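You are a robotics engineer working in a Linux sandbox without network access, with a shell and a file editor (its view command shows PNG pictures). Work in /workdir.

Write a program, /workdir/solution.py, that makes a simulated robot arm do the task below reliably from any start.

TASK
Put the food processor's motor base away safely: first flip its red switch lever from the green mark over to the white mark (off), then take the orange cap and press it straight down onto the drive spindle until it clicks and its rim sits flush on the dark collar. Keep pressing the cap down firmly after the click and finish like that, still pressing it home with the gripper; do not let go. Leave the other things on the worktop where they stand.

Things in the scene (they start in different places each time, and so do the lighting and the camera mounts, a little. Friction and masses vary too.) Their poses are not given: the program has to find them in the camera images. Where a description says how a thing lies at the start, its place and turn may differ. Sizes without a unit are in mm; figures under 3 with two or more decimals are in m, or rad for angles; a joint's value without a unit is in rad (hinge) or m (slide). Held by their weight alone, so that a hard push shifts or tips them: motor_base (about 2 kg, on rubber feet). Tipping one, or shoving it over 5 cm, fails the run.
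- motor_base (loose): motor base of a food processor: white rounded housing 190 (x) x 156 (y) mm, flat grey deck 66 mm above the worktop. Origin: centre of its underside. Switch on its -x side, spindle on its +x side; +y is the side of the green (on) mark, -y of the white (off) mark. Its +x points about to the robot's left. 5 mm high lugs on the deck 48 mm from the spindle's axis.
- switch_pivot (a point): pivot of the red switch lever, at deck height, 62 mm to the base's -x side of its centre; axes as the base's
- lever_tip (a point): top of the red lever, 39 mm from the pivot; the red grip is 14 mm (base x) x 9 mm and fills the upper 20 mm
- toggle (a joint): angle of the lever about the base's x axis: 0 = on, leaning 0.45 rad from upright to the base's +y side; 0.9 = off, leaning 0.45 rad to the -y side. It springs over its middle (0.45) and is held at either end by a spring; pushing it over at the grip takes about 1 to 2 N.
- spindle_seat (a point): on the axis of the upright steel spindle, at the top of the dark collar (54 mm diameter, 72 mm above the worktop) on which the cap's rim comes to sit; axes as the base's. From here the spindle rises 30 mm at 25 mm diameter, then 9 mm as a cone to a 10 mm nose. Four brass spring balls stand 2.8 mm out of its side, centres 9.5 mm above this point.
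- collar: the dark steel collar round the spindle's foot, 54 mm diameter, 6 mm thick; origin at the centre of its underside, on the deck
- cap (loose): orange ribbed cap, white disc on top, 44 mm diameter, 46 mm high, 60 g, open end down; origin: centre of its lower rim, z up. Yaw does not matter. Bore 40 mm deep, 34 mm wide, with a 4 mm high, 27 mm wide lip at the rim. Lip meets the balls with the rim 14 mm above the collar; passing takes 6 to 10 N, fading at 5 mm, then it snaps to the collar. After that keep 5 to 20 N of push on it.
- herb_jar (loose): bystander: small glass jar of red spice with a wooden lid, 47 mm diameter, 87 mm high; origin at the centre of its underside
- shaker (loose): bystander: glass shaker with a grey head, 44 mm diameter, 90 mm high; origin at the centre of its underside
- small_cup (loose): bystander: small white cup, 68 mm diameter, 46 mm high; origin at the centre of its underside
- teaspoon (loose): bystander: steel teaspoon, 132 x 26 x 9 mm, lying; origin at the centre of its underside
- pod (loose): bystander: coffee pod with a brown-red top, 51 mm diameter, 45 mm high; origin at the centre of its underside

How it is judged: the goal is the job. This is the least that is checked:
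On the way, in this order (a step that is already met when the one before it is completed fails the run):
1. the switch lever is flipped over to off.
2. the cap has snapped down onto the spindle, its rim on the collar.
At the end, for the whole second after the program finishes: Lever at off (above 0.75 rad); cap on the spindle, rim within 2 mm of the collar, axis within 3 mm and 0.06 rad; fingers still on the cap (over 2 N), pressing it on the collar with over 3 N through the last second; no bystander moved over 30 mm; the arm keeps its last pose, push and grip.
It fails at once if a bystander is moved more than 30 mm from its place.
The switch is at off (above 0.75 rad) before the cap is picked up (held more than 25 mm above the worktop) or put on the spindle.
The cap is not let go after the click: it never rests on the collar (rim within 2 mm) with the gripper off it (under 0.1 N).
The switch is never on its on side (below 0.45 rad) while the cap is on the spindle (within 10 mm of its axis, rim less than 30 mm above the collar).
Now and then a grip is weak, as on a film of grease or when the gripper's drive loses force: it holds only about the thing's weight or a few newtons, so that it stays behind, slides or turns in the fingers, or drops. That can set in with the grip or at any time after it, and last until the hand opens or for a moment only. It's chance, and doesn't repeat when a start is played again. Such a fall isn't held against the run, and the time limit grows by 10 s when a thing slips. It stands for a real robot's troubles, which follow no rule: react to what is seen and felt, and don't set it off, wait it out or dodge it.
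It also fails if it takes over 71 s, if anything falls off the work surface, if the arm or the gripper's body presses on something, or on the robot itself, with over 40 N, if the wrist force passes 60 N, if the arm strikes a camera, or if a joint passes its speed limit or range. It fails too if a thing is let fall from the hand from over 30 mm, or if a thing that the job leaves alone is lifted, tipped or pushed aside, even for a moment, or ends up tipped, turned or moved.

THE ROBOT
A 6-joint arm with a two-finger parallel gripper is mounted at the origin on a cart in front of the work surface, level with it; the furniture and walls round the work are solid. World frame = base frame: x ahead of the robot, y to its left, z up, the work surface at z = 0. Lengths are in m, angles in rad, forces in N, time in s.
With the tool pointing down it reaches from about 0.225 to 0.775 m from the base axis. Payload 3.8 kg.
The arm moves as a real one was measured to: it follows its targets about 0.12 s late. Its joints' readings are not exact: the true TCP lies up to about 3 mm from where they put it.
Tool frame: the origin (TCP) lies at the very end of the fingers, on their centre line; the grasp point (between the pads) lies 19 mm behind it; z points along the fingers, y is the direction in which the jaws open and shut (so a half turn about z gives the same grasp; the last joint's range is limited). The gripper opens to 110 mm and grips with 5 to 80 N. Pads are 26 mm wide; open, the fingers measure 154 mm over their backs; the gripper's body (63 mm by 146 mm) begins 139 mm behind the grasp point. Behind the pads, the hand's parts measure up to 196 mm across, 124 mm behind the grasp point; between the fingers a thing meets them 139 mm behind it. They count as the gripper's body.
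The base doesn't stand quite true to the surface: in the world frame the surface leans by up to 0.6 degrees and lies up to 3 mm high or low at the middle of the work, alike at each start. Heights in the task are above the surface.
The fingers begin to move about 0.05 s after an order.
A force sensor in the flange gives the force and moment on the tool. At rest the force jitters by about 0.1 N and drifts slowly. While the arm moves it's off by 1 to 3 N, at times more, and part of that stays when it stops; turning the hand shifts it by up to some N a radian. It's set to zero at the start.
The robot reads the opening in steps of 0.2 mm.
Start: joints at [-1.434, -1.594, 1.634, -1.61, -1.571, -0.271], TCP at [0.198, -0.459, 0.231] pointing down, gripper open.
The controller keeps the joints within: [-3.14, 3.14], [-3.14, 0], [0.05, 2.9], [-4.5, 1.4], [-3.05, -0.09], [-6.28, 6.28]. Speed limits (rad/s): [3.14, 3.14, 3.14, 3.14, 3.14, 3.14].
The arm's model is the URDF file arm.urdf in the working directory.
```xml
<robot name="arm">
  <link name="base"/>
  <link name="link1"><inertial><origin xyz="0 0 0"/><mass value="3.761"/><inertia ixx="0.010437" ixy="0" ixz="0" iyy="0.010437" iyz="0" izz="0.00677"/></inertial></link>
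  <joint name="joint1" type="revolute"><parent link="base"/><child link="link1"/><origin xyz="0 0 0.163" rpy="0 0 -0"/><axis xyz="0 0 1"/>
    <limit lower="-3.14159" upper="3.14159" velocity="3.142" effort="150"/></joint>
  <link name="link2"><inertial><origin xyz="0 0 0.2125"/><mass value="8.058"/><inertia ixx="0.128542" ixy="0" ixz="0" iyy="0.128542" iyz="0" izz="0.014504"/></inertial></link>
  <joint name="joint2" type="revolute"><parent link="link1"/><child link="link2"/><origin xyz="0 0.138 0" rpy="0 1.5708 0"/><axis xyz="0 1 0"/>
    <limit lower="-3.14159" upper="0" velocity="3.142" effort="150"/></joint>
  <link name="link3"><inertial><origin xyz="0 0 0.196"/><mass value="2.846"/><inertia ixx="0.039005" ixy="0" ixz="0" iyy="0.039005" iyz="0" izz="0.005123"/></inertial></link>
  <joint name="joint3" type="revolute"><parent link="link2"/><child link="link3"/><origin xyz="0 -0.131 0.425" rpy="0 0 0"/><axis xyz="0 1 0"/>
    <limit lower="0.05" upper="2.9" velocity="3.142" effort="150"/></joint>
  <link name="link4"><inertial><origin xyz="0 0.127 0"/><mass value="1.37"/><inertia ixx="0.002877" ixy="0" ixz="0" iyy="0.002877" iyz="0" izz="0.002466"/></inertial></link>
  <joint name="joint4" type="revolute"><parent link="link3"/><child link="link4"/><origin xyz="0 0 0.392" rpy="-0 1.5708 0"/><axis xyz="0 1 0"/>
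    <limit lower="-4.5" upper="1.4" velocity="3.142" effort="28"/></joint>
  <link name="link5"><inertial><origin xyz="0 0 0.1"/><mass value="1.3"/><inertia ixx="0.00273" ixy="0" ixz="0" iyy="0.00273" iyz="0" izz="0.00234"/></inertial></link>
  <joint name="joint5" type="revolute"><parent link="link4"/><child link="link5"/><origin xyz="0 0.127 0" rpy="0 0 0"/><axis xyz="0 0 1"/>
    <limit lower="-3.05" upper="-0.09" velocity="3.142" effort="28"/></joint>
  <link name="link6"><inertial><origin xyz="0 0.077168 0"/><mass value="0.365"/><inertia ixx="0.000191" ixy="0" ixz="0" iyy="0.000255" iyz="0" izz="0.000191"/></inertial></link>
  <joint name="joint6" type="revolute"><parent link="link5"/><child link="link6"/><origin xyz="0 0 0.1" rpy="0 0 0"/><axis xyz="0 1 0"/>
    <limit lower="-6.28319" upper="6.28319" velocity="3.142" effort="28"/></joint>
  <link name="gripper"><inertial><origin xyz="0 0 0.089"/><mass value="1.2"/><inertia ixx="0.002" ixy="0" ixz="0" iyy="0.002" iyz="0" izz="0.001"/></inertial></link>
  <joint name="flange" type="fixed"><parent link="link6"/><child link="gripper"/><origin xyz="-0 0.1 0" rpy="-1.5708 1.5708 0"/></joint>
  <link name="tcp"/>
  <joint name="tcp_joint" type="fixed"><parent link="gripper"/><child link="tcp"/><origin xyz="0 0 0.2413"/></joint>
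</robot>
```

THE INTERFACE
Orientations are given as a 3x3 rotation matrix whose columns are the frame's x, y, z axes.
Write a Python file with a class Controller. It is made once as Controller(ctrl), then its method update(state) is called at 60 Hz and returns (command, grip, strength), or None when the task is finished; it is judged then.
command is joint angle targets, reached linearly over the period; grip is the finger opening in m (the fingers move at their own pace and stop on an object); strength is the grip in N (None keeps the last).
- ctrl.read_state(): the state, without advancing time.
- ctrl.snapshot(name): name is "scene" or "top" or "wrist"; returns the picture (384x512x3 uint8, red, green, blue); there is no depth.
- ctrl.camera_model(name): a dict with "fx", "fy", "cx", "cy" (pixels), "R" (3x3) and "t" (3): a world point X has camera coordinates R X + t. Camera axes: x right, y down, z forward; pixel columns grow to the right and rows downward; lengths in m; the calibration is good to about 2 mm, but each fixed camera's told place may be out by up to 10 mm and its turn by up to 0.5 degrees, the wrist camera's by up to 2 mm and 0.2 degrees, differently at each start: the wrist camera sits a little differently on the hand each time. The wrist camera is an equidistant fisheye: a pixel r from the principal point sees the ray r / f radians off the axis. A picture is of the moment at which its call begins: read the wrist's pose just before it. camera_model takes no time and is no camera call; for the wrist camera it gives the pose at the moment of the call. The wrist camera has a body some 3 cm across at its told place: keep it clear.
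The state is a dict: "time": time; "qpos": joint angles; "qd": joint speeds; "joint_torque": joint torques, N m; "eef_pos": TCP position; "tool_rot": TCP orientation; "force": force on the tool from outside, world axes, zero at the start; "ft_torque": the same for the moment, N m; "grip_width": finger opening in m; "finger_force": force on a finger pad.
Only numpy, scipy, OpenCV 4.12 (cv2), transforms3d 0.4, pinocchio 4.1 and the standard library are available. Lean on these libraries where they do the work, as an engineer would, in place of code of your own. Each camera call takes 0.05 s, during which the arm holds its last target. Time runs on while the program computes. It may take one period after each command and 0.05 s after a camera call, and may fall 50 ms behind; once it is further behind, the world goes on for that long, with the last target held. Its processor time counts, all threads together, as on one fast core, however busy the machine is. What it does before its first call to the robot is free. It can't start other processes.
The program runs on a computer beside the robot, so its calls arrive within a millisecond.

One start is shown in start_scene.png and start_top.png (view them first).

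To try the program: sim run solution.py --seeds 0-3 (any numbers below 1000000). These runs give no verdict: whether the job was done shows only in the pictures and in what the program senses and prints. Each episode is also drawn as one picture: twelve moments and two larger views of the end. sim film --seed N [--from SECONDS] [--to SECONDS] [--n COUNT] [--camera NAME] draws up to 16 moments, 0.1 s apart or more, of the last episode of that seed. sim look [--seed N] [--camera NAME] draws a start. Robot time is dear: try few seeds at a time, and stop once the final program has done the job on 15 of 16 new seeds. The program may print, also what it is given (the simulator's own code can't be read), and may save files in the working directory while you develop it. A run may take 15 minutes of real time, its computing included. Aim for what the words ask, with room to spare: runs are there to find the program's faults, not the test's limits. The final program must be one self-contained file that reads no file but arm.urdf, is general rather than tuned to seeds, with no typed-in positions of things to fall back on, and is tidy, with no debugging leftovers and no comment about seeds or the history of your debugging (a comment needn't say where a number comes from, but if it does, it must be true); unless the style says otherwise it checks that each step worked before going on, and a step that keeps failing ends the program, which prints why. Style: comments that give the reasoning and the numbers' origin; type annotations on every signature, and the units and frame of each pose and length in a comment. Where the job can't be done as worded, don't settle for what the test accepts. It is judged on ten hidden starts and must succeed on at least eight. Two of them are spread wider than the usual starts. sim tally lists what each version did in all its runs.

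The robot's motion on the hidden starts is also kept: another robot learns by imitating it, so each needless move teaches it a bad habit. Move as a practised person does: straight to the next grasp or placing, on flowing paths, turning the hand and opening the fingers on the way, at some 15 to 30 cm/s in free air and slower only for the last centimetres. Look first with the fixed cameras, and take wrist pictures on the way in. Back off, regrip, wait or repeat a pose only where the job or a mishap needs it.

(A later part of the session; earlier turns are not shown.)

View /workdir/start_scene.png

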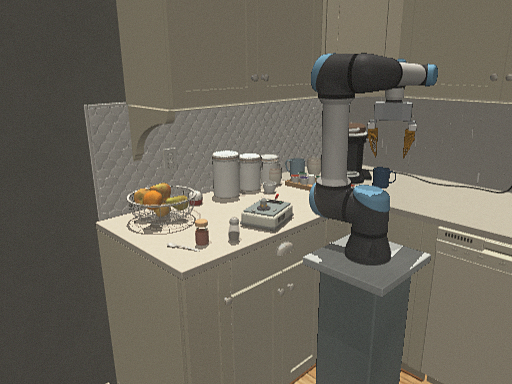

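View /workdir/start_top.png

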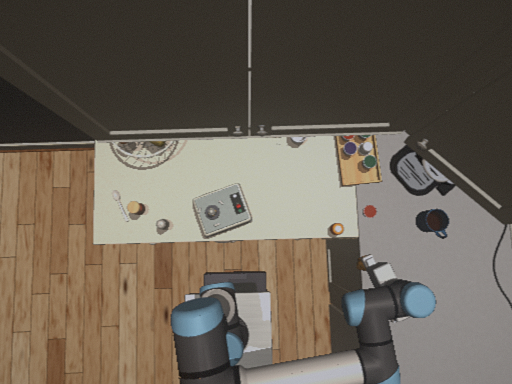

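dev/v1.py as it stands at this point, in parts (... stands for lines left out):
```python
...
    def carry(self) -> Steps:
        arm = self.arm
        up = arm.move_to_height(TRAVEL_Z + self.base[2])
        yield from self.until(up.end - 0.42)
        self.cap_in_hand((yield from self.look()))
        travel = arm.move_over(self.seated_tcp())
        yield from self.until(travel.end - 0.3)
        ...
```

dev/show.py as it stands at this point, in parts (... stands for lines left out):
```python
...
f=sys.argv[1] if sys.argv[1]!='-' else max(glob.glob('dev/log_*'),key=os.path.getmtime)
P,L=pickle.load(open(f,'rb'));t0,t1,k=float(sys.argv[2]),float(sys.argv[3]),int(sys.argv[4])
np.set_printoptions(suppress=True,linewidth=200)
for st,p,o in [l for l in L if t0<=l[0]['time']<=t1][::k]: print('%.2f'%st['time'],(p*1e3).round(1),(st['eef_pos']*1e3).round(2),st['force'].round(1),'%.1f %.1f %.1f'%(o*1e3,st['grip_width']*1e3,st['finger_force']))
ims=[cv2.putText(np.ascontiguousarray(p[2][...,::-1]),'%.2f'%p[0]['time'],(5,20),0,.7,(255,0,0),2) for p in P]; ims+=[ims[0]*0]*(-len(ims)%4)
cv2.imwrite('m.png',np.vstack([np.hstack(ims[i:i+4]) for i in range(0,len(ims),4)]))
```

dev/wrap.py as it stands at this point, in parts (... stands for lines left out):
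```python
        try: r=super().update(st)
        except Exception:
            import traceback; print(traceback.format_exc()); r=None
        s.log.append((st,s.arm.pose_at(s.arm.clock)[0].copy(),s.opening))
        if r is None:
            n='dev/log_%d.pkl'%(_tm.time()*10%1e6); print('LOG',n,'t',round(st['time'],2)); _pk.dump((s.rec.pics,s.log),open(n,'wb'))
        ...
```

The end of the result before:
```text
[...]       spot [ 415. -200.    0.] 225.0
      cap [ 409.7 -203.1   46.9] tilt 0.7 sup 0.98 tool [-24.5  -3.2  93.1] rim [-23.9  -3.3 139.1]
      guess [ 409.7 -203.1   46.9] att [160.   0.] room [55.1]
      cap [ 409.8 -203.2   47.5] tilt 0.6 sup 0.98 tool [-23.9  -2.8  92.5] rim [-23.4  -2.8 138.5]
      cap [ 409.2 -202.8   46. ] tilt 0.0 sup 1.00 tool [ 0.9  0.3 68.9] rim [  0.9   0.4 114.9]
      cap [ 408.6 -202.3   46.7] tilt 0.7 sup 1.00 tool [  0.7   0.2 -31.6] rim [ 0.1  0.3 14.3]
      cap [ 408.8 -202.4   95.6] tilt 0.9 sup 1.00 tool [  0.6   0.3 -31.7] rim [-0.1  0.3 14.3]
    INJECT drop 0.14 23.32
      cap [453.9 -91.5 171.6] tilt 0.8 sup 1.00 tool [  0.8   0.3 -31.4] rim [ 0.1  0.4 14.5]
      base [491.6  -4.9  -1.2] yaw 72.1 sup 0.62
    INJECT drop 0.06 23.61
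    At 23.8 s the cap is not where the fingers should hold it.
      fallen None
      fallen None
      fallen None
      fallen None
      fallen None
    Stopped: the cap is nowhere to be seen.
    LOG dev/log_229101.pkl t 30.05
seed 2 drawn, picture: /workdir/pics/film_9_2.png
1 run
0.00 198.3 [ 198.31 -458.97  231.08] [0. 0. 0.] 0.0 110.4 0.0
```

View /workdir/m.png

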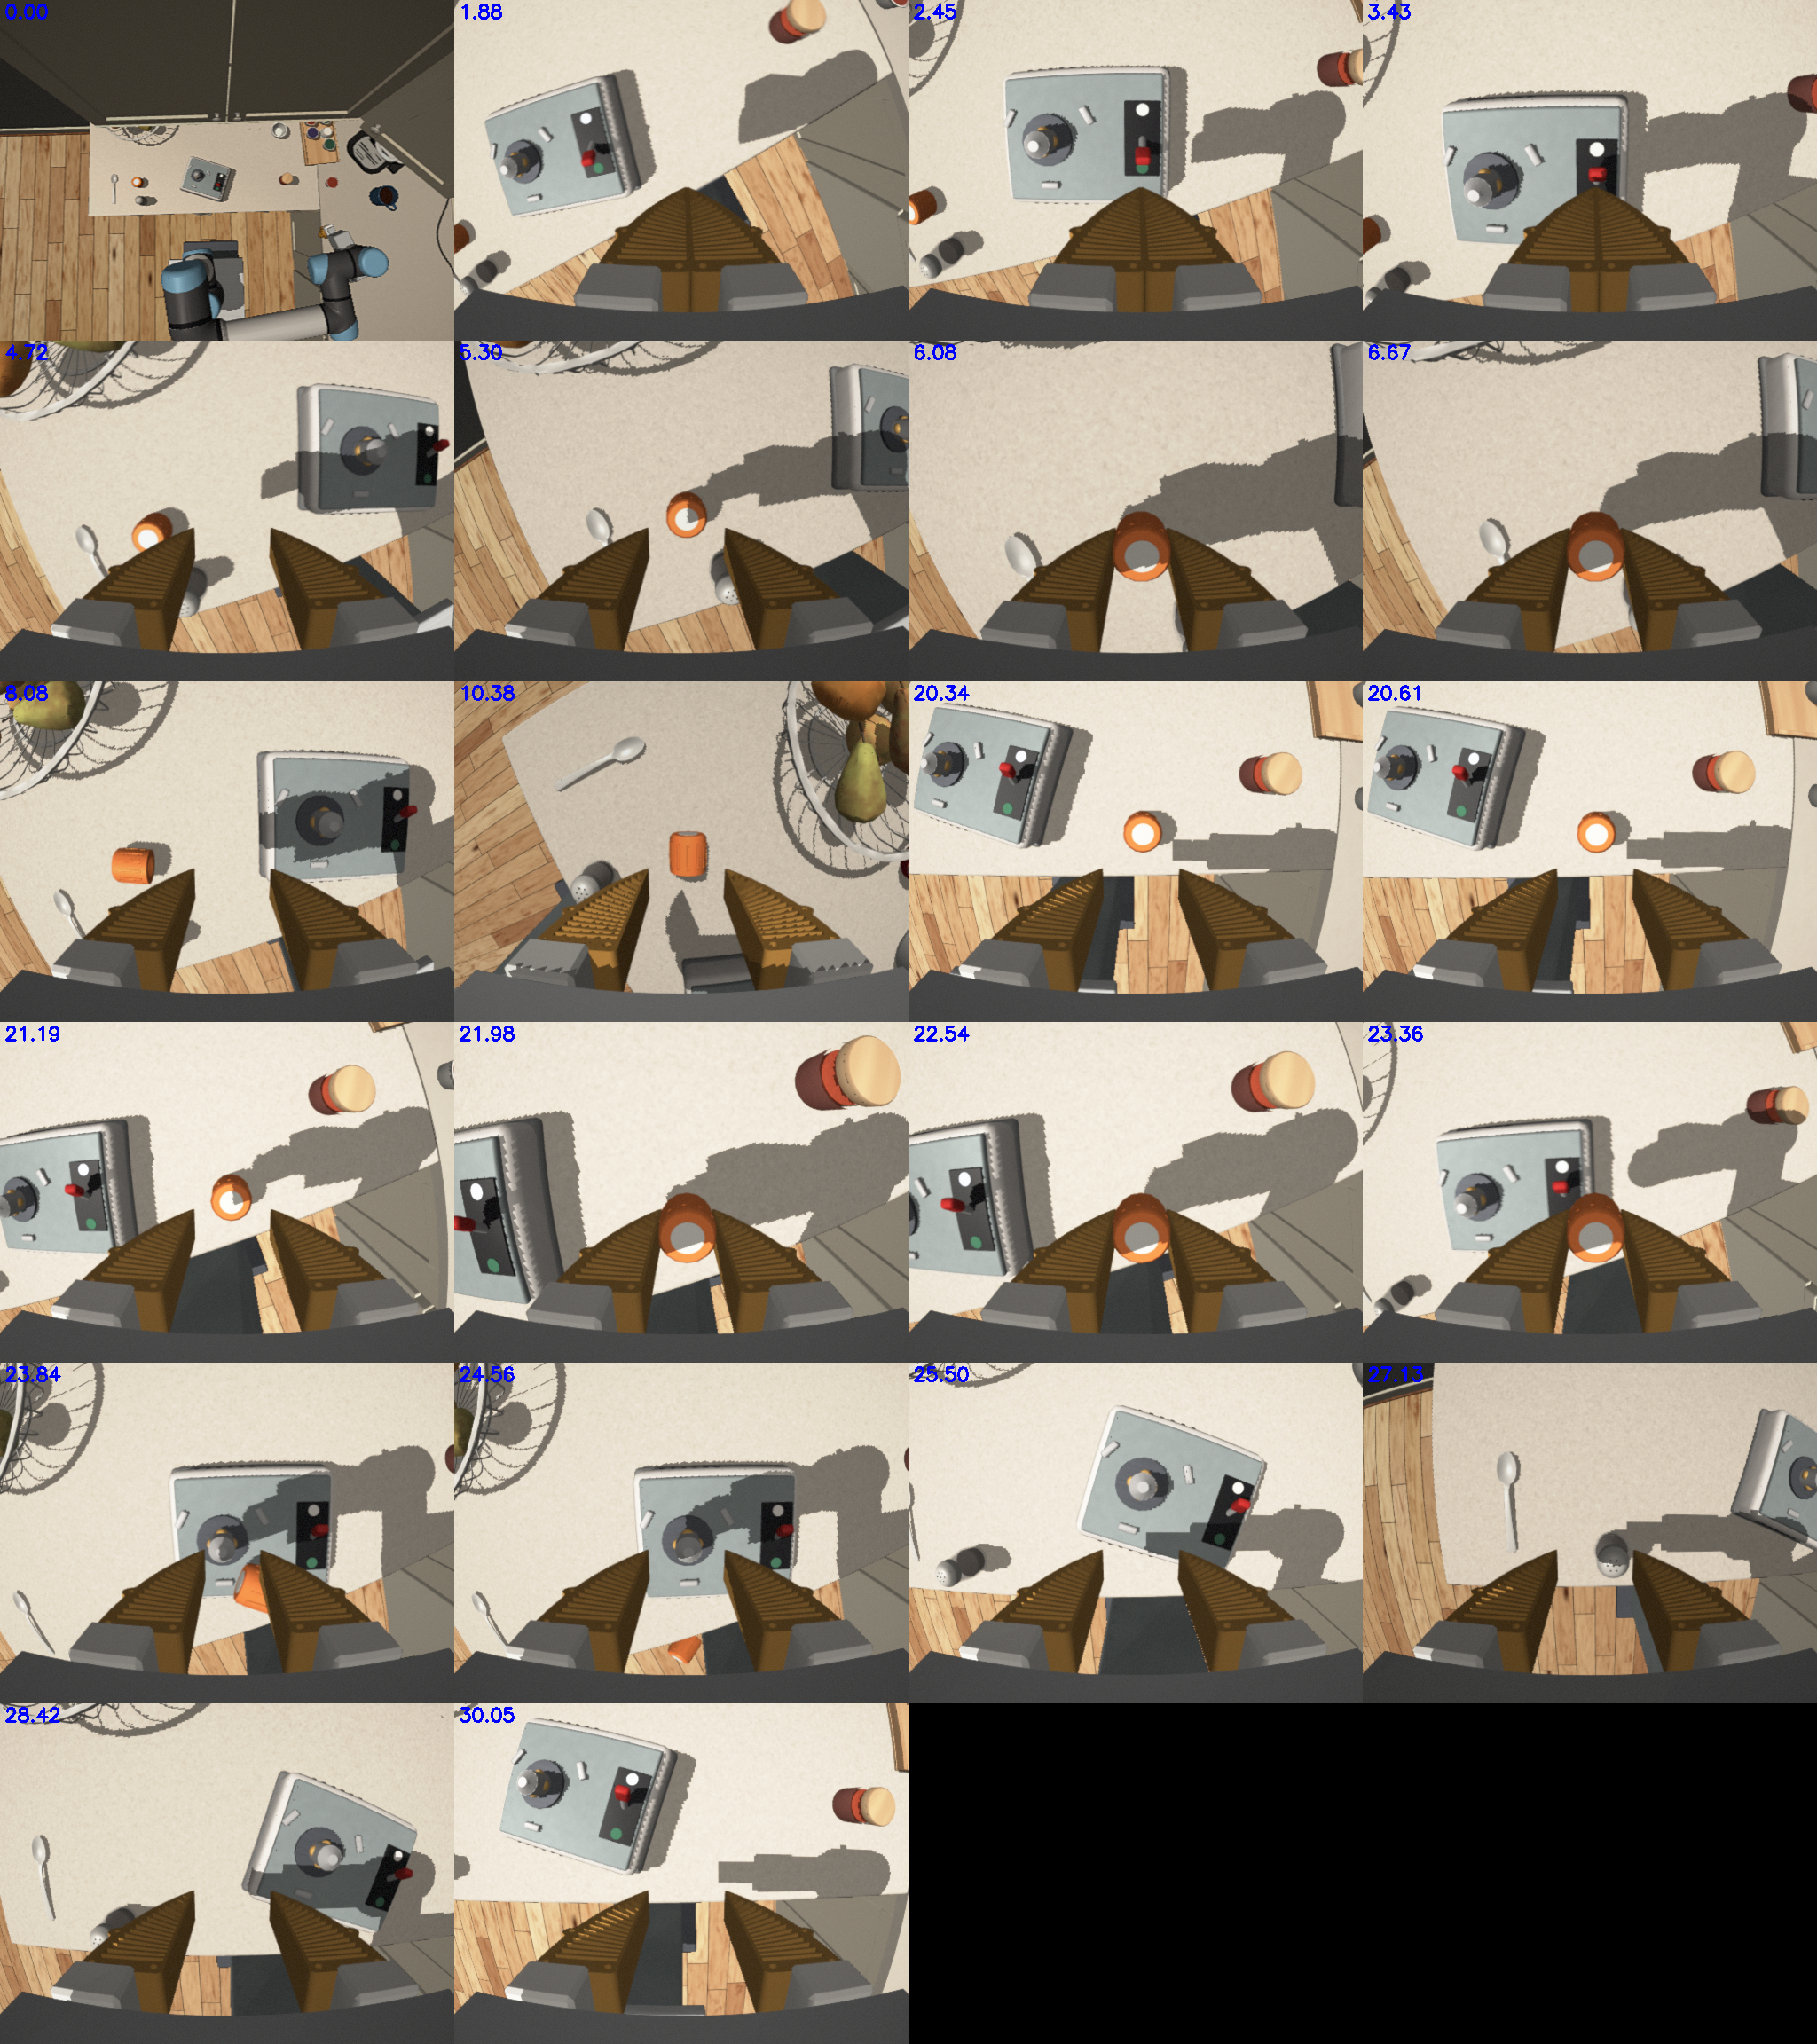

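```bash
cd /workdir; python3 - <<'E'
s=open('solution.py').read()
def rep(a,b):
    global s
    assert s.count(a)==1,a
    s=s.replace(a,b)
rep('''            raise Mishap("the cap slipped out of the fingers")
''','''            raise Mishap("the cap slipped out of the fingers")
        # Over clear worktop a failing grip is best answered by putting the cap down at once.
        # Elsewhere the spindle is the next good place, and it is regripped there.
        if self.carrying and self.grip_is_weak() and self.clear_below(self.arm.stopping_pose()):
            raise Mishap("the grip went weak")
''')
rep('''        while arm.clock < up.end - 0.42:
            if self.state["finger_force"] < GRIP / 2:  # better regripped here than carried off
                raise Mishap("the grip went weak")
            yield from self.next_period()
''','''        yield from self.until(up.end - 0.42)
''')
rep('''    def see_base(''','''    def grip_is_weak(self) -> bool:
        """Whether the pads have lost most of their force."""
        return self.state["finger_force"] < GRIP / 2

    def clear_below(self, pose: Array) -> bool:
        """Whether the hand could go down to the worktop from this pose (see Arm) and open."""
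        room = finger_room(pose[:3], pose[3:4], self.obstacles(on_deck=False))[0]
        return bool(room > 0.0 and not over_base(self.base, pose[:3]))

    def see_base(''')
rep('''def lean_needed(''','''def over_base(base: pin.SE3, points: Array) -> Array:
    """Whether points (m) lie within the outline of the base, seen from above."""
    return np.all(np.abs(place(base.inverse(), points)[..., :2]) < BASE_HALF, axis=-1)


def lean_needed(''')
rep('''DECK_Z = 0.066
''','''BASE_HALF = (0.095, 0.078)  # of the housing, in the base's x and y
DECK_Z = 0.066
''')
rep('''        on_base = np.all(np.abs(place(rough_base.inverse(), round_things)[:, :2]) < [0.095, 0.078], 1)
        self.bystanders = round_things[apart & ~on_base] - top_error
''','''        self.bystanders = round_things[apart & ~over_base(rough_base, round_things)] - top_error
''')
rep('''        apart = np''','''        # Nearer than 55 mm there is only the cap itself and its shadow.
        apart = np''')
a=s.index('    def obstacles(');b=s.index('    def grasp_tcp(')
s=s[:a]+'''    def obstacles(self, on_deck: bool) -> Array:
        """What the fingers could meet on the worktop or on the base's deck: rows of x, y and
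        radius (m)."""
        if on_deck:
            parts, radius = np.array([PIVOT - [0.0, 0.012, 0.0], SEAT]), 0.0125  # lever, spindle
        else:
            parts, radius = rectangle(np.zeros(3), *BASE_HALF, 15)[0], 0.0
        return np.vstack([np.c_[place(self.base, parts)[:, :2], np.full(len(parts), radius)],
                          np.c_[self.bystanders[:, :2], np.full(len(self.bystanders), 0.024)]])

'''+s[b:]
rep('''        attitude = grasp_attitude(cap, self.obstacles(cap), yaw_of(self.base) + np.pi / 2, far_x)
        travel = arm.move_over(cap, attitude)
''','''        obstacles = self.obstacles(on_deck=cap[2] > DECK_Z)
        travel = arm.move_over(cap, grasp_attitude(cap, obstacles, yaw_of(self.base) + np.pi / 2, far_x))
''')
rep("obstacles = self.obstacles(middle)","obstacles = self.obstacles(on_deck=middle[2] > DECK_Z)")
rep("self.obstacles(np.zeros(3))","self.obstacles(on_deck=False)")
a=s.index('    def brake(');b=s.index('    def step(')
s=s[:a]+'''    def stopping_pose(self) -> Array:
        """The pose in which braking now would end."""
        now = self.pose_at(self.clock)
        return now + (now - self.pose_at(self.clock - DT)) / DT * BRAKING_TIME / 2

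    def brake(self) -> None:
        """Give up the planned path, and stop on the second half of a stroke at today's speed."""
        stop = self.stopping_pose()
        shift = 2 * (stop - self.pose_at(self.clock))
        self.origin = stop - shift
        self.strokes = [Stroke(shift, self.clock - BRAKING_TIME, BRAKING_TIME,
                               self.clock + BRAKING_TIME)]

'''.replace("at today's speed","at this speed")+s[b:]
rep('''UP = np''','''BRAKING_TIME = 0.2  # s
UP = np''')
a=s.index('    def let_go(');b=s.index('    def touch_down(')
s=s[:a]+'''    def let_go(self, free_spot: Array) -> Steps:
        """Stop and open the hand. A cap still in the fingers is first stood on the worktop,
        straight below if that is clear, else on the free spot (m, its top when standing there)."""
        arm = self.arm
        self.carrying = False
        arm.brake()
        stand = self.grasp_tcp(free_spot)
        if self.cap_between_fingers() and not self.clear_below(arm.stopping_pose()):
            arm.move_to_height(TRAVEL_Z + 0.025)  # it may hang that much lower than it should
            yield from self.until(arm.arrival - 0.2)
            arm.move_over(stand)
            while arm.clock < arm.arrival and self.cap_between_fingers():
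                yield
            arm.brake()
        if self.cap_between_fingers():
            # It may have slid by most of the grasp's depth, so the rest is done by feel.
            arm.move_to_height(min(arm.goal[2], stand[2] + GRASP_DEPTH))
            yield from self.touch_down(stand[2])
        yield from self.release()
        yield from self.settle()

'''+s[b:]
rep('''        while self.force()[2] < 2.5 and self.arm.goal[2] > lowest:
''','''        while self.force()[2] < 2.5 and self.arm.goal[2] > lowest and self.cap_between_fingers():
''')
rep('''            cap = self.see_held_cap(view)
            seat =''','''            self.see_held_cap(view)
            cap = view.hand * self.held
            seat =''')
a=s.index('    def see_held_cap(');b=s.index('    def on_spindle(')
s=s[:a]+'''    def see_held_cap(self, view: View) -> bool:
        """Update the cap's pose in the hand, if the picture shows it there."""
        cap = refine_cap(view, (view.hand * self.held).translation, 0.012)
        if cap is not None:
            self.held = view.hand.actInv(cap)
        return cap is not None

'''+s[b:]
rep('''        if not self.cap_between_fingers():
            raise Mishap("the fingers missed the cap")
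        self.see_held_cap(view)
''','''        if not (self.cap_between_fingers() and self.see_held_cap(view)):
            raise Mishap("the fingers missed the cap")
''')
rep('''        cap = self.see_held_cap(view)
        if tilt_of(cap) > MAX_TILT or -self.held.translation[2] < GRASP_DEPTH / 2:
''','''        if (not self.see_held_cap(view) or tilt_of(view.hand * self.held) > MAX_TILT
                or -self.held.translation[2] < GRASP_DEPTH / 2):
''')
rep("elif firm or self.arm.goal[2] < seat[2] + 0.008:","elif firm or self.grip_is_weak() or self.arm.goal[2] < seat[2] + 0.008:")
rep('''            cap = self.spot_cap((yield from self.look()))
            if cap is not None:
                return cap
''','''            view = yield from self.look()
            cap = self.spot_cap(view)
            if cap is not None:
                if (lever_lean(view, self.base) or 0.0) > 0.2:  # the falling cap hit the lever
                    yield from self.rise()
                    yield from self.switch_off()
                return cap
''')
rep('''        arm = self.arm
        yield from self.rise()
        # From above''','''        arm = self.arm
        self.opening = OPENING
        yield from self.rise()
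        # From above''')
rep("(redness(view.sample(place(base, grip))) > 0.25)","(redness(view.sample(place(base, grip))) > 0.33)")
rep('''"""About 0.5 on the lever's grip and 0 on grey."""''','''"""About 0.5 on the lever's grip, 0.27 on the cap and 0 on grey."""''')
open('solution.py','w').write(s)
E
cat > dev/inj_weak.py <<'E'

# ---- dev: injected weak grips, each lasting until the program opens the hand ----
_Plain = Controller
class Controller(_Plain):
    plan=['lift','balls','seat']; weak=False
    def update(s, st):
        r=super().update(st)
        if r is None: return r
        if s.weak and r[1]>0.047: s.weak=False
        if not s.weak and s.plan and st['finger_force']>50:
            h=st['eef_pos']-s.seated_tcp(); near=np.hypot(*h[:2])<0.01
            if {'lift':s.carrying and st['eef_pos'][2]>0.11,'balls':near and h[2]<0.022,'seat':near and h[2]<0.002}[s.plan[0]]:
                print('INJECT',s.plan.pop(0),round(st['time'],2)); s.weak=True
        return (r[0],max(r[1],0.0436),r[2]) if s.weak else r
E
sed -i 's/(p\*1e3).round(1)/(p*1e3).round(1)/' dev/show.py; sed -i 's/s.arm.pose_at(s.arm.clock)\[0\].copy()/s.arm.pose_at(s.arm.clock)[:3].copy()/' dev/wrap.py
dev/go.sh 1 dev/inj_weak.py; python3 dev/show.py - 9 99 6
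```

```text
seed 1: ran (28.75 s, 0.08 s of it while the program computed)
  peaks (forces smoothed over 0.04 s; joint_speed as a share of its limit): {'wrist_N': 8.52, 'joint_speed': 0.24}
  printed:
      base [467.8 -96.4  -0. ] yaw 112.0 sup 0.90
      base [467.5 -98.4   0.6] yaw 111.7 sup 0.90
      lever -0.375
      guess [479.7 134.3  46.6] att [200.   0.] room [49.8]
      cap [478.9 138.3  44.6] tilt 0.0 sup 1.00 tool [-35.   97.6  95.4] rim [-35.   97.6 141.4]
      cap [480.1 136.7  42.9] tilt 0.1 sup 0.94 tool [-0.4 -1.4 72.1] rim [ -0.3  -1.3 118.1]
      cap [479.4 138.7  46. ] tilt 0.4 sup 1.00 tool [  0.    2.1 -34. ] rim [-0.3  2.1 12. ]
      cap [479.6 138.7  98.7] tilt 0.6 sup 1.00 tool [  0.    2.1 -33.8] rim [-0.5  2.1 12.2]
    INJECT lift 6.4
    At 6.5 s the grip went weak.
      cap [476.4 116.2  45.5] tilt 0.3 sup 0.96 tool [  0.2   2.2 -30.1] rim [-0.   2.2 15.9]
      lever None
      cap [475.9 118.1  45.9] tilt 0.5 sup 0.98 tool [ -0.2   2.1 -31.4] rim [-0.6  2.1 14.6]
      cap [476.1 118.2  99. ] tilt 0.8 sup 1.00 tool [ -0.3   2.  -31.6] rim [-0.9  2.  14.4]
      cap [469.8  63.3 172.8] tilt 0.7 sup 1.00 tool [ -0.3   2.1 -31.7] rim [-0.9  2.1 14.3]
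      base [472.2 -95.8   4.9] yaw 111.3 sup 0.68
      cap [460.4 -52.1 176.9] tilt 0.8 sup 1.00 tool [ -0.4   2.  -31.9] rim [-1.   2.1 14.1]
      base [469.9 -98.5   2.1] yaw 111.5 sup 0.74
    INJECT balls 14.08
      push False T 7.3 err(tool) [-0.3 -0.2  4.4] F [ 0.9 -0.   5.5] maxFz 6.3 maxFxy 2.2
      cap [460.3 -64.9 128.6] tilt 5.6 sup 1.00 tool [ -4.1   2.1 -44.9] rim [0.5 2.  0.9]
    At 20.0 s the cap has slid in the fingers.
      cap [451.2 -66.  132.7] tilt 5.0 sup 1.00 tool [  9.    2.5 -34.9] rim [ 5.   2.6 10.9]
      push False T 0.7 err(tool) [ 1.8  1.9 -4.9] F [ 0.8 -2.  -0. ] maxFz 3.4 maxFxy 3.1
      cap [454.  -65.3 132.6] tilt 1.7 sup 1.00 tool [  5.9   2.4 -42.9] rim [4.6 2.5 3.1]
    At 21.7 s the cap has slid in the fingers.
      cap [453.2 -62.8 131.4] tilt 0.4 sup 0.90 tool [  0.    3.2 -29.6] rim [-0.3  3.2 16.4]
    INJECT seat 23.98
      push False T 3.3 err(tool) [2.1 2.4 4.4] F [ 0.9 -1.2  3.9] maxFz 7.8 maxFxy 5.8
      cap [454.7 -65.5 118.8] tilt 0.9 sup 1.00 tool [ -0.3   2.  -32.8] rim [-1.   2.1 13.2]
    At 25.9 s the cap has slid in the fingers.
    Traceback (most recent call last):
      File "/workdir/dev/cur.py", line 1071, in update
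        try: r=super().update(st)
               ~~~~~~~~~~~~~~^^^^
      File "/workdir/dev/cur.py", line 1025, in update
        r=super().update(st)
      File "/workdir/dev/cur.py", line 549, in update
        next(self.steps)
        ~~~~^^^^^^^^^^^^
      File "/workdir/dev/cur.py", line 580, in job
        yield from self.press_home()
      File "/workdir/dev/cur.py", line 821, in press_home
        yield from self.regrip_in_touch(self.grasp_tcp(cap.translation)[2])
      File "/workdir/dev/cur.py", line 881, in regrip_in_touch
        self.held = pin.SE3(np.eye(3), -arm.goal_rot.T @ up.shift) * self.held
                                       ~~~~~~~~~~~~~~~~^~~~~~~~~~
    ValueError: matmul: Input operand 1 has a mismatch in its core dimension 0, with gufunc signature (n?,k),(k,m?)->(n?,m?) (size 5 is different from 3)
    
    LOG dev/log_230759.pkl t 27.45
seed 1 drawn, picture: /workdir/pics/film_10_1.png
1 run
9.00 [477.4 114.2  27.2] [477.28 114.22  28.71] [ 1.3  7.8 -0.4] 30.0 43.6 2.6
9.10 [477.4 114.2  26. ] [477.31 114.21  27.54] [ 1.3  7.8 -0.5] 30.0 43.6 2.6
9.20 [477.4 114.2  24.8] [477.33 114.19  26.35] [ 1.6  8.  -0.1] 30.0 43.6 2.6
9.30 [477.4 114.2  23.6] [477.31 114.23  25.15] [ 1.6  8.3 -0.2] 30.0 43.6 2.6
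9.40 [477.4 114.2  22.4] [477.32 114.21  23.95] [ 1.2  8.1 -0.7] 30.0 43.6 2.6
9.50 [477.4 114.2  21.2] [477.28 114.21  22.74] [ 1.5  8.  -0.6] 30.0 43.6 2.6
9.60 [477.4 114.2  20. ] [477.34 114.21  21.57] [ 1.5  8.3 -0. ] 30.0 43.6 2.6
9.70 [477.4 114.2  18.8] [477.32 114.21  20.35] [1.7 8.  0.1] 30.0 43.6 2.6
9.80 [477.4 114.2  17.6] [477.32 114.24  19.16] [1.2 7.7 0.4] 30.0 43.6 2.6
9.90 [477.4 114.2  16.4] [477.32 114.21  17.93] [ 1.1  7.8 -0.4] 30.0 43.6 2.6
10.00 [477.4 114.2  15.4] [477.33 114.2   16.76] [ 1.5  8.1 -0.6] 62.0 43.6 2.6
10.10 [477.4 114.2  15.4] [477.29 114.23  15.73] [ 1.5  8.  -0. ] 62.0 52.4 0.0
10.20 [477.4 114.2  15.4] [477.34 114.21  15.46] [1.6 7.8 0.5] 62.0 60.7 0.0
10.30 [477.4 114.2  15.4] [477.34 114.24  15.42] [1.4 7.9 0.3] 62.0 61.8 0.0
10.40 [477.4 114.2  15.4] [477.34 114.23  15.4 ] [1.6 8.1 0.3] 62.0 62.0 0.0
10.55 [477.3 114.3  15.4] [477.36 114.22  15.42] [1.7 7.9 0.3] 62.0 62.0 0.0
10.65 [476.8 115.4  14.9] [477.3  114.37  15.34] [1.6 7.7 0.4] 62.0 62.0 0.0
10.75 [476.4 116.1  14.5] [476.93 115.14  14.99] [1.7 8.  0.1] 62.0 62.0 0.0
10.85 [476.4 116.2  14.5] [476.49 115.87  14.6 ] [1.4 8.2 0.4] 30.0 62.0 0.0
10.95 [476.4 116.2  14.5] [476.35 116.1   14.46] [1.8 8.  0.3] 30.0 52.8 0.0
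11.10 [476.4 116.2  14.6] [476.41 116.15  14.51] [1.8 7.7 0.5] 30.0 41.4 60.0
11.20 [476.4 116.2  18.2] [476.33 116.15  14.71] [ 1.8  7.9 -0.7] 30.0 41.4 60.0
11.30 [476.4 116.2  30. ] [476.13 116.16  17.49] [ 1.1  8.4 -1.8] 30.0 41.4 60.0
11.40 [476.4 116.2  50.3] [476.05 116.15  26.97] [ 2.1  7.6 -3.5] 30.0 41.4 60.0
11.50 [476.4 116.2  74.9] [476.21 116.18  44.49] [ 1.   7.6 -2.4] 30.0 41.4 60.0
11.60 [476.4 116.2 111.5] [476.5  116.17  67.46] [-0.3  8.2 -1.3] 30.0 41.4 60.0
11.75 [476.2 114.4 129.8] [476.7  116.1  103.38] [ 1.5  7.3 -0.1] 30.0 41.4 60.0
11.85 [475.2 105.9 139.1] [476.69 114.6  123.39] [0.6 8.7 2. ] 30.0 41.4 60.0
11.95 [473.   88.1 141.2] [475.83 107.77 135.48] [2.3 9.1 1.4] 30.0 41.4 60.0
12.05 [470.   62.8 141.2] [473.81  92.67 139.95] [ 2.8  9.3 -0.3] 30.0 41.4 60.0
12.15 [466.7  35.1 141.2] [471.15  69.93 140.97] [ 1.8  9.2 -1.3] 30.0 41.4 60.0
12.30 [462.4  -6.3 141.6] [466.42  29.84 141.1 ] [2.7 9.1 0.2] 30.0 41.4 60.0
12.40 [462.1 -31.3 144. ] [463.71   2.42 141.62] [1.7 7.  0.5] 30.0 41.4 60.0
12.50 [461.1 -50.9 145.2] [462.63 -23.21 143.34] [0.3 7.7 1.4] 30.0 41.4 60.0
12.60 [459.8 -62.  145.2] [461.65 -44.21 144.72] [1.4 7.7 0.3] 30.0 41.4 60.0
12.75 [459.3 -65.5 144.6] [459.85 -61.6  145.06] [0.6 6.3 0.2] 30.0 42.0 13.8
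12.85 [458.1 -66.8 139.9] [459.42 -64.79 144.54] [ 1.6  8.4 -0.1] 30.0 41.1 32.7
12.95 [456.9 -68.2 132.8] [458.49 -66.43 140.99] [1.9 8.5 1.1] 30.0 39.4 60.0
13.05 [456.8 -68.2 127.9] [457.31 -67.7  134.83] [ 0.9  8.1 -0. ] 30.0 39.4 60.0
13.15 [456.8 -68.2 124.9] [456.83 -68.1  129.47] [ 1.2  8.4 -0.2] 30.0 39.4 60.0
13.25 [456.8 -68.2 123. ] [456.8  -68.24 126.  ] [ 2.1  8.6 -0.3] 30.0 39.4 60.0
13.35 [456.8 -68.2 121.5] [456.76 -68.22 123.65] [ 2.   8.1 -0.5] 30.0 39.4 60.0
13.45 [456.8 -68.2 120. ] [456.72 -68.26 121.95] [ 1.1  7.3 -0.1] 30.0 39.4 60.0
13.55 [456.8 -68.2 118.6] [456.73 -68.26 120.46] [1.1 8.  0.1] 30.0 39.4 60.0
13.65 [456.8 -68.2 117.1] [456.74 -68.29 118.97] [ 1.4  7.8 -0.4] 30.0 39.4 60.0
13.75 [456.8 -68.2 115.5] [456.75 -68.25 117.49] [ 1.3  7.7 -0.1] 30.0 39.4 60.0
13.85 [456.8 -68.2 112.9] [456.73 -68.25 115.86] [ 1.2  8.1 -0.9] 30.0 39.4 60.0
13.95 [456.8 -68.2 109.9] [456.78 -68.26 113.58] [ 0.5  8.  -0.4] 30.0 39.4 60.0
14.05 [456.8 -68.2 106.9] [456.75 -68.26 110.72] [1.2 7.4 0.1] 30.0 39.4 60.0
14.15 [456.8 -68.2 104.5] [456.73 -68.27 107.81] [ 1.7  7.7 -0.1] 30.0 40.7 26.3
14.25 [456.8 -68.2 102.7] [456.84 -68.3  105.37] [1.2 7.6 5. ] 30.0 43.3 3.2
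14.35 [456.8 -68.2 101.5] [457.07 -68.35 103.64] [1.5 7.9 4.3] 30.0 43.6 2.2
14.45 [456.8 -68.2 100.3] [457.1  -68.32 102.26] [0.7 8.4 4. ] 30.0 43.6 2.2
14.55 [456.8 -68.2  99. ] [457.11 -68.37 100.99] [1.2 8.3 4.1] 30.0 43.6 2.2
14.65 [456.8 -68.2  97.8] [457.09 -68.34  99.72] [1.5 7.9 4.5] 30.0 43.6 2.3
14.75 [456.8 -68.2  96.6] [457.12 -68.37  98.53] [1.9 8.  4.4] 30.0 43.6 2.4
14.85 [456.8 -68.2  95.4] [457.11 -68.34  97.3 ] [1.5 8.4 5.2] 30.0 43.6 2.5
14.95 [456.8 -68.2  94.2] [457.17 -68.35  96.14] [1.3 8.1 4.7] 30.0 43.6 2.5
15.05 [456.8 -68.2  93. ] [457.15 -68.35  94.96] [1.4 8.5 5. ] 30.0 43.6 2.6
15.15 [456.8 -68.2  92.5] [457.18 -68.35  93.82] [1.5 7.6 4.8] 30.0 43.6 2.6
15.25 [456.8 -68.2  92.3] [457.16 -68.37  93.08] [1.6 8.2 4.7] 30.0 43.6 2.7
15.35 [456.8 -68.2  92.1] [457.15 -68.35  92.76] [1.9 8.  5.4] 30.0 43.6 2.7
15.45 [456.8 -68.2  91.9] [457.17 -68.35  92.54] [1.8 8.1 5.3] 30.0 43.6 2.7
15.55 [456.8 -68.2  91.7] [457.21 -68.35  92.38] [1.8 8.2 5.1] 30.0 43.6 2.7
15.65 [456.8 -68.2  91.5] [457.18 -68.35  92.14] [1.8 8.1 5.2] 30.0 43.6 2.7
15.75 [456.8 -68.2  91.3] [457.21 -68.38  91.97] [1.6 8.3 5.1] 30.0 43.6 2.7
15.85 [456.8 -68.2  91.1] [457.22 -68.39  91.81] [1.8 8.2 5.3] 30.0 43.6 2.7
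15.95 [456.8 -68.2  90.9] [457.19 -68.37  91.53] [1.7 8.  5.2] 30.0 43.6 2.7
16.05 [456.8 -68.2  90.7] [457.21 -68.37  91.38] [1.6 8.2 5. ] 30.0 43.6 2.7
16.15 [456.8 -68.2  90.5] [457.21 -68.37  91.17] [1.9 8.1 5.3] 30.0 43.6 2.7
16.25 [456.8 -68.2  90.3] [457.19 -68.36  90.96] [1.6 8.1 5.4] 30.0 43.6 2.7
16.35 [456.8 -68.2  90.1] [457.2  -68.38  90.77] [1.5 8.  5.1] 30.0 43.6 2.7
16.45 [456.8 -68.2  89.9] [457.25 -68.36  90.61] [1.8 8.2 5.4] 30.0 43.6 2.7
16.55 [456.8 -68.2  89.7] [457.23 -68.37  90.39] [1.4 8.3 5.2] 30.0 43.6 2.7
16.65 [456.8 -68.2  89.5] [457.26 -68.37  90.24] [1.7 8.3 5.5] 30.0 43.6 2.7
16.75 [456.8 -68.2  89.3] [457.2  -68.37  89.98] [1.5 8.4 5.9] 30.0 43.6 2.8
16.85 [456.8 -68.2  89.1] [457.23 -68.38  89.8 ] [1.6 8.2 5.4] 30.0 43.6 2.8
16.95 [456.8 -68.2  89. ] [457.24 -68.39  89.64] [1.5 8.  5.4] 30.0 43.6 2.8
17.05 [456.8 -68.2  88.8] [457.27 -68.38  89.48] [1.8 8.  5.7] 30.0 43.6 2.8
17.15 [456.8 -68.2  88.6] [457.28 -68.39  89.28] [2.  8.4 5.3] 30.0 43.6 2.8
17.25 [456.8 -68.2  88.4] [457.25 -68.35  89.08] [1.8 8.4 5.7] 30.0 43.6 2.8
17.35 [456.8 -68.2  88.2] [457.25 -68.36  88.88] [1.7 8.4 5.2] 30.0 43.6 2.8
17.45 [456.8 -68.2  88. ] [457.28 -68.35  88.72] [1.7 8.6 6.1] 30.0 43.6 2.8
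17.55 [456.8 -68.2  87.8] [457.24 -68.38  88.5 ] [1.9 8.3 5.2] 30.0 43.6 2.8
17.65 [456.8 -68.2  87.6] [457.23 -68.36  88.29] [1.8 8.1 5.3] 30.0 43.6 2.8
17.75 [456.8 -68.2  87.4] [457.24 -68.33  88.1 ] [2.  8.3 5.9] 30.0 43.6 2.8
17.85 [456.8 -68.2  87.2] [457.23 -68.39  87.94] [2.  8.6 5.8] 30.0 43.6 2.8
17.95 [456.8 -68.2  87.1] [457.23 -68.36  87.74] [1.8 8.6 5.5] 30.0 43.6 2.8
18.05 [456.8 -68.2  86.9] [457.24 -68.38  87.53] [1.9 8.6 5.4] 30.0 43.6 2.8
18.15 [456.8 -68.2  86.7] [457.24 -68.35  87.35] [1.9 8.7 5.4] 30.0 43.6 2.8
18.25 [456.8 -68.2  86.5] [457.2  -68.32  87.13] [2.1 8.4 5.7] 30.0 43.6 2.8
18.35 [456.8 -68.2  86.3] [457.25 -68.33  86.98] [2.2 8.4 5.6] 30.0 43.6 2.8
18.45 [456.8 -68.2  86.1] [457.26 -68.34  86.82] [1.6 8.6 5.5] 30.0 43.6 2.8
18.55 [456.8 -68.2  85.9] [457.26 -68.37  86.62] [1.9 8.6 5.9] 30.0 43.6 2.8
18.65 [456.8 -68.2  85.8] [457.27 -68.33  86.43] [2.  8.5 5.6] 30.0 43.6 2.8
18.75 [456.8 -68.2  85.6] [457.27 -68.35  86.27] [2.1 8.2 5.8] 30.0 43.6 2.8
18.85 [456.8 -68.2  85.4] [457.24 -68.34  86.05] [2.4 8.5 5.5] 30.0 43.6 2.8
18.95 [456.8 -68.2  85.2] [457.26 -68.37  85.88] [2.4 8.4 5. ] 30.0 43.6 2.8
19.05 [456.8 -68.2  85. ] [457.24 -68.35  85.66] [2.3 8.5 5.5] 30.0 43.6 2.8
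19.15 [456.8 -68.2  84.8] [457.25 -68.37  85.49] [2.2 7.9 5.1] 30.0 43.6 2.7
19.25 [456.8 -68.2  84.6] [457.26 -68.34  85.31] [2.3 7.9 5.7] 30.0 43.6 2.7
19.35 [456.8 -68.2  84.4] [457.23 -68.32  85.08] [2.  8.3 5.3] 30.0 43.6 2.7
19.45 [456.8 -68.2  84.2] [457.22 -68.35  84.89] [2.3 7.8 5.7] 30.0 43.6 2.7
19.55 [456.8 -68.2  84. ] [457.24 -68.36  84.71] [2.3 8.3 5.2] 30.0 43.6 2.7
19.65 [456.8 -68.2  83.8] [457.23 -68.35  84.51] [2.2 8.1 5.2] 30.0 43.6 2.7
19.75 [456.8 -68.2  83.6] [457.24 -68.34  84.31] [2.  8.  5.2] 30.0 43.6 2.7
19.85 [456.8 -68.2  83.4] [457.22 -68.33  84.09] [1.9 8.  5.1] 30.0 43.6 2.7
19.95 [456.8 -68.2  83.2] [457.23 -68.32  83.91] [2.  8.2 5.4] 30.0 43.6 2.7
20.10 [456.8 -68.2  83.2] [457.22 -68.34  83.64] [2.1 8.2 4.8] 62.0 43.6 2.6
20.20 [456.8 -68.2  83.2] [456.84 -68.26  83.24] [1.3 8.  0.5] 62.0 57.2 0.0
20.30 [456.8 -68.2  83.2] [456.84 -68.27  83.2 ] [ 1.3  7.7 -0.1] 62.0 61.4 0.0
20.40 [456.9 -68.2  83.3] [456.83 -68.24  83.17] [1.2 7.4 0.1] 62.0 61.8 0.0
20.50 [458.  -67.1  88.1] [456.83 -68.11  83.39] [ 1.3  7.7 -0.5] 62.0 62.0 0.0
20.60 [459.9 -65.3  96.1] [457.57 -67.31  86.94] [ 0.6  7.2 -1.1] 62.0 62.0 0.0
20.70 [460.3 -64.9  97.6] [459.38 -65.94  93.62] [2.2 8.1 1.3] 62.0 62.0 0.0
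20.80 [460.3 -64.9  97.6] [460.23 -65.2   96.87] [1.3 7.5 0.1] 30.0 62.0 0.0
20.90 [460.3 -64.9  97.6] [460.32 -65.1   97.55] [2.8 6.2 0.2] 30.0 42.7 12.4
21.05 [460.3 -65.   96.6] [460.54 -65.31  97.83] [2.5 5.7 1. ] 30.0 40.0 60.0
21.15 [460.3 -65.1  95.2] [460.53 -65.43  97.17] [1.6 5.7 3.1] 30.0 40.0 60.0
21.25 [460.3 -65.1  93.8] [460.58 -65.57  95.96] [2.6 5.1 0.2] 30.0 43.1 6.3
21.35 [460.3 -65.2  92.3] [460.41 -65.4   94.4 ] [1.9 6.2 0.4] 30.0 43.6 3.9
21.45 [460.3 -65.2  90.8] [460.44 -65.46  92.96] [2.1 5.9 0.9] 30.0 43.6 3.9
21.55 [460.3 -65.2  89.3] [460.39 -65.52  91.44] [2.  6.5 0.9] 30.0 43.6 3.9
21.65 [460.3 -65.3  89. ] [460.43 -65.54  90.07] [2.3 6.1 0.6] 30.0 43.6 3.9
21.80 [460.3 -65.3  89. ] [460.39 -65.57  89.19] [1.7 7.7 1. ] 62.0 45.1 0.1
21.90 [460.3 -65.3  89. ] [460.29 -65.31  89.02] [1.6 8.3 0.5] 62.0 59.6 0.0
22.00 [460.3 -65.3  89. ] [460.27 -65.28  88.98] [1.5 8.  0.6] 62.0 61.6 0.0
22.10 [459.9 -65.3  89.8] [460.27 -65.29  89.  ] [1.5 8.1 0.4] 62.0 62.0 0.0
22.20 [456.6 -65.3  96.4] [459.74 -65.27  89.78] [ 1.9  7.9 -0.2] 62.0 62.0 0.0
22.30 [454.1 -65.3 101.4] [457.32 -65.27  94.55] [2.2 8.  0.1] 62.0 62.0 0.0
22.40 [454.  -65.3 101.6] [455.1  -65.37  99.72] [1.1 8.4 0.6] 62.0 62.0 0.0
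22.50 [454.  -65.3 101.6] [454.29 -65.32 101.31] [1.2 7.9 0.2] 30.0 57.2 0.0
22.65 [454.  -65.4 101.4] [454.24 -65.84 101.73] [ 3.3  4.  -1.3] 30.0 40.0 59.5
22.75 [454.1 -65.5  99.9] [454.32 -65.89 101.56] [2.8 4.9 1.2] 30.0 40.0 59.5
22.85 [454.1 -65.6  98.5] [454.45 -65.93 100.62] [2.1 6.3 5.8] 30.0 40.0 59.6
22.95 [454.1 -65.6  97.4] [454.54 -65.98  99.49] [1.9 6.7 7.3] 30.0 40.0 59.6
23.05 [454.1 -65.6  96.4] [454.65 -66.21  98.43] [1.4 5.6 8.1] 30.0 40.0 59.6
23.15 [454.1 -65.7  95.3] [454.65 -66.32  97.39] [1.9 4.4 7.4] 30.0 40.0 59.6
23.25 [454.1 -65.9  94.7] [454.68 -66.53  96.31] [3.2 3.7 5.1] 30.0 40.0 59.6
23.35 [454.2 -66.   94.4] [454.57 -66.57  95.34] [3.4 3.1 2.2] 30.0 40.0 59.6
23.45 [454.3 -66.2  94. ] [454.57 -66.71  94.85] [4.1 4.  0.5] 30.0 40.0 59.6
23.55 [454.4 -66.4  93.7] [454.63 -66.83  94.44] [3.9 4.3 1.3] 30.0 40.0 59.6
23.65 [454.5 -66.5  93.3] [454.62 -66.86  93.99] [ 3.6  4.2 -1.9] 30.0 40.0 59.5
23.75 [454.5 -66.6  92.9] [454.65 -66.92  93.53] [ 3.6  4.9 -0.7] 30.0 40.0 59.5
23.85 [454.6 -66.7  92.4] [454.71 -67.    93.08] [ 3.9  4.7 -1.8] 30.0 40.0 59.5
23.95 [454.7 -66.8  92. ] [454.79 -67.08  92.64] [ 3.4  5.9 -2.4] 30.0 40.0 59.5
24.05 [454.8 -66.9  91.6] [454.72 -67.07  92.11] [ 2.7  6.5 -2.7] 30.0 41.1 28.2
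24.15 [454.8 -66.9  91.2] [454.69 -67.04  91.62] [ 2.4  6.3 -2.6] 30.0 43.6 6.8
24.25 [454.8 -67.   90.8] [454.78 -67.12  91.25] [ 2.5  6.1 -2. ] 30.0 43.8 5.7
24.35 [454.8 -67.   90.3] [454.81 -67.17  90.83] [ 2.3  5.8 -1.7] 30.0 43.8 5.6
24.45 [454.9 -67.   89.9] [454.83 -67.17  90.42] [ 2.1  6.5 -1.2] 30.0 43.8 5.5
24.55 [454.9 -67.   89.5] [454.87 -67.19  90.04] [ 2.2  6.9 -1.3] 30.0 43.8 5.4
24.65 [454.9 -67.   89.1] [454.91 -67.19  89.66] [1.9 7.2 0.3] 30.0 43.8 5.1
24.75 [454.9 -67.   88.8] [455.   -67.25  89.38] [2.1 7.3 1.7] 30.0 43.8 4.8
24.85 [454.9 -67.   88.5] [455.08 -67.25  89.1 ] [2.2 6.9 2.6] 30.0 43.8 4.4
24.95 [454.9 -67.   88.1] [455.02 -67.22  88.71] [1.9 7.3 1.9] 30.0 43.8 3.9
25.05 [454.9 -67.   87.8] [455.04 -67.23  88.42] [1.8 7.2 1.8] 30.0 43.8 3.4
25.15 [454.9 -67.   87.5] [455.01 -67.2   88.08] [1.9 7.4 1.8] 30.0 43.8 3.0
25.25 [454.9 -67.   87.2] [454.99 -67.18  87.75] [2.  7.4 2. ] 30.0 43.6 2.8
25.35 [454.9 -67.   86.9] [455.   -67.22  87.42] [1.9 6.8 2. ] 30.0 43.6 2.6
25.45 [454.9 -67.1  86.6] [455.08 -67.32  87.2 ] [2.1 6.4 2.3] 30.0 43.6 2.4
25.55 [454.9 -67.1  86.2] [455.1  -67.38  86.92] [2.2 6.  2.1] 30.0 43.6 2.4
25.65 [454.9 -67.1  86. ] [455.12 -67.46  86.62] [2.2 5.9 3. ] 30.0 43.6 2.4
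25.75 [454.9 -67.2  85.7] [455.17 -67.5   86.39] [1.9 6.4 4.5] 30.0 43.6 2.4
25.85 [454.9 -67.2  85.4] [455.22 -67.56  86.18] [2.2 6.8 4.5] 30.0 43.6 2.4
26.00 [454.8 -67.1  85.4] [455.23 -67.54  85.87] [1.9 6.8 4.9] 40.0 43.6 2.4
26.10 [454.8 -67.   85.4] [455.22 -67.47  85.83] [2.  6.4 4.9] 40.0 43.6 2.4
26.20 [454.8 -66.9  85.4] [455.19 -67.45  85.85] [2.3 6.1 4.6] 40.0 43.6 2.4
26.30 [454.7 -66.8  85.4] [455.14 -67.42  85.78] [2.5 5.4 4.3] 40.0 43.6 2.5
26.40 [454.7 -66.7  85.4] [455.15 -67.33  85.85] [2.9 5.2 4.1] 40.0 43.6 2.6
26.50 [454.7 -66.7  85.4] [455.12 -67.32  85.85] [2.7 5.  3.9] 40.9 43.6 2.6
26.60 [454.7 -66.7  85.4] [455.16 -67.27  85.89] [2.9 4.8 3.9] 42.3 43.6 2.6
26.70 [454.7 -66.6  85.4] [455.14 -67.28  85.85] [2.9 4.6 3.9] 43.7 43.6 2.7
26.80 [454.5 -66.1  85.4] [455.1  -67.25  85.83] [2.7 4.4 3.4] 45.1 44.0 1.9
26.90 [454.2 -65.4  85.4] [454.95 -66.75  85.83] [2.8 5.6 3.4] 46.5 45.1 1.5
27.00 [454.  -64.7  85.4] [454.67 -66.08  85.78] [3.1 5.1 3.1] 47.9 46.4 1.5
27.10 [453.7 -64.   85.4] [454.41 -65.39  85.75] [2.9 4.8 2.8] 49.3 48.0 1.6
27.20 [453.5 -63.3  85.4] [454.2  -64.75  85.8 ] [3.1 4.7 2.9] 50.7 49.3 1.7
27.30 [453.2 -62.7  85.4] [453.96 -64.09  85.82] [3.1 4.7 2.7] 52.1 50.6 1.7
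27.40 [453.  -62.   85.4] [453.7  -63.4   85.76] [3.3 4.9 2.7] 53.5 52.1 1.7
```

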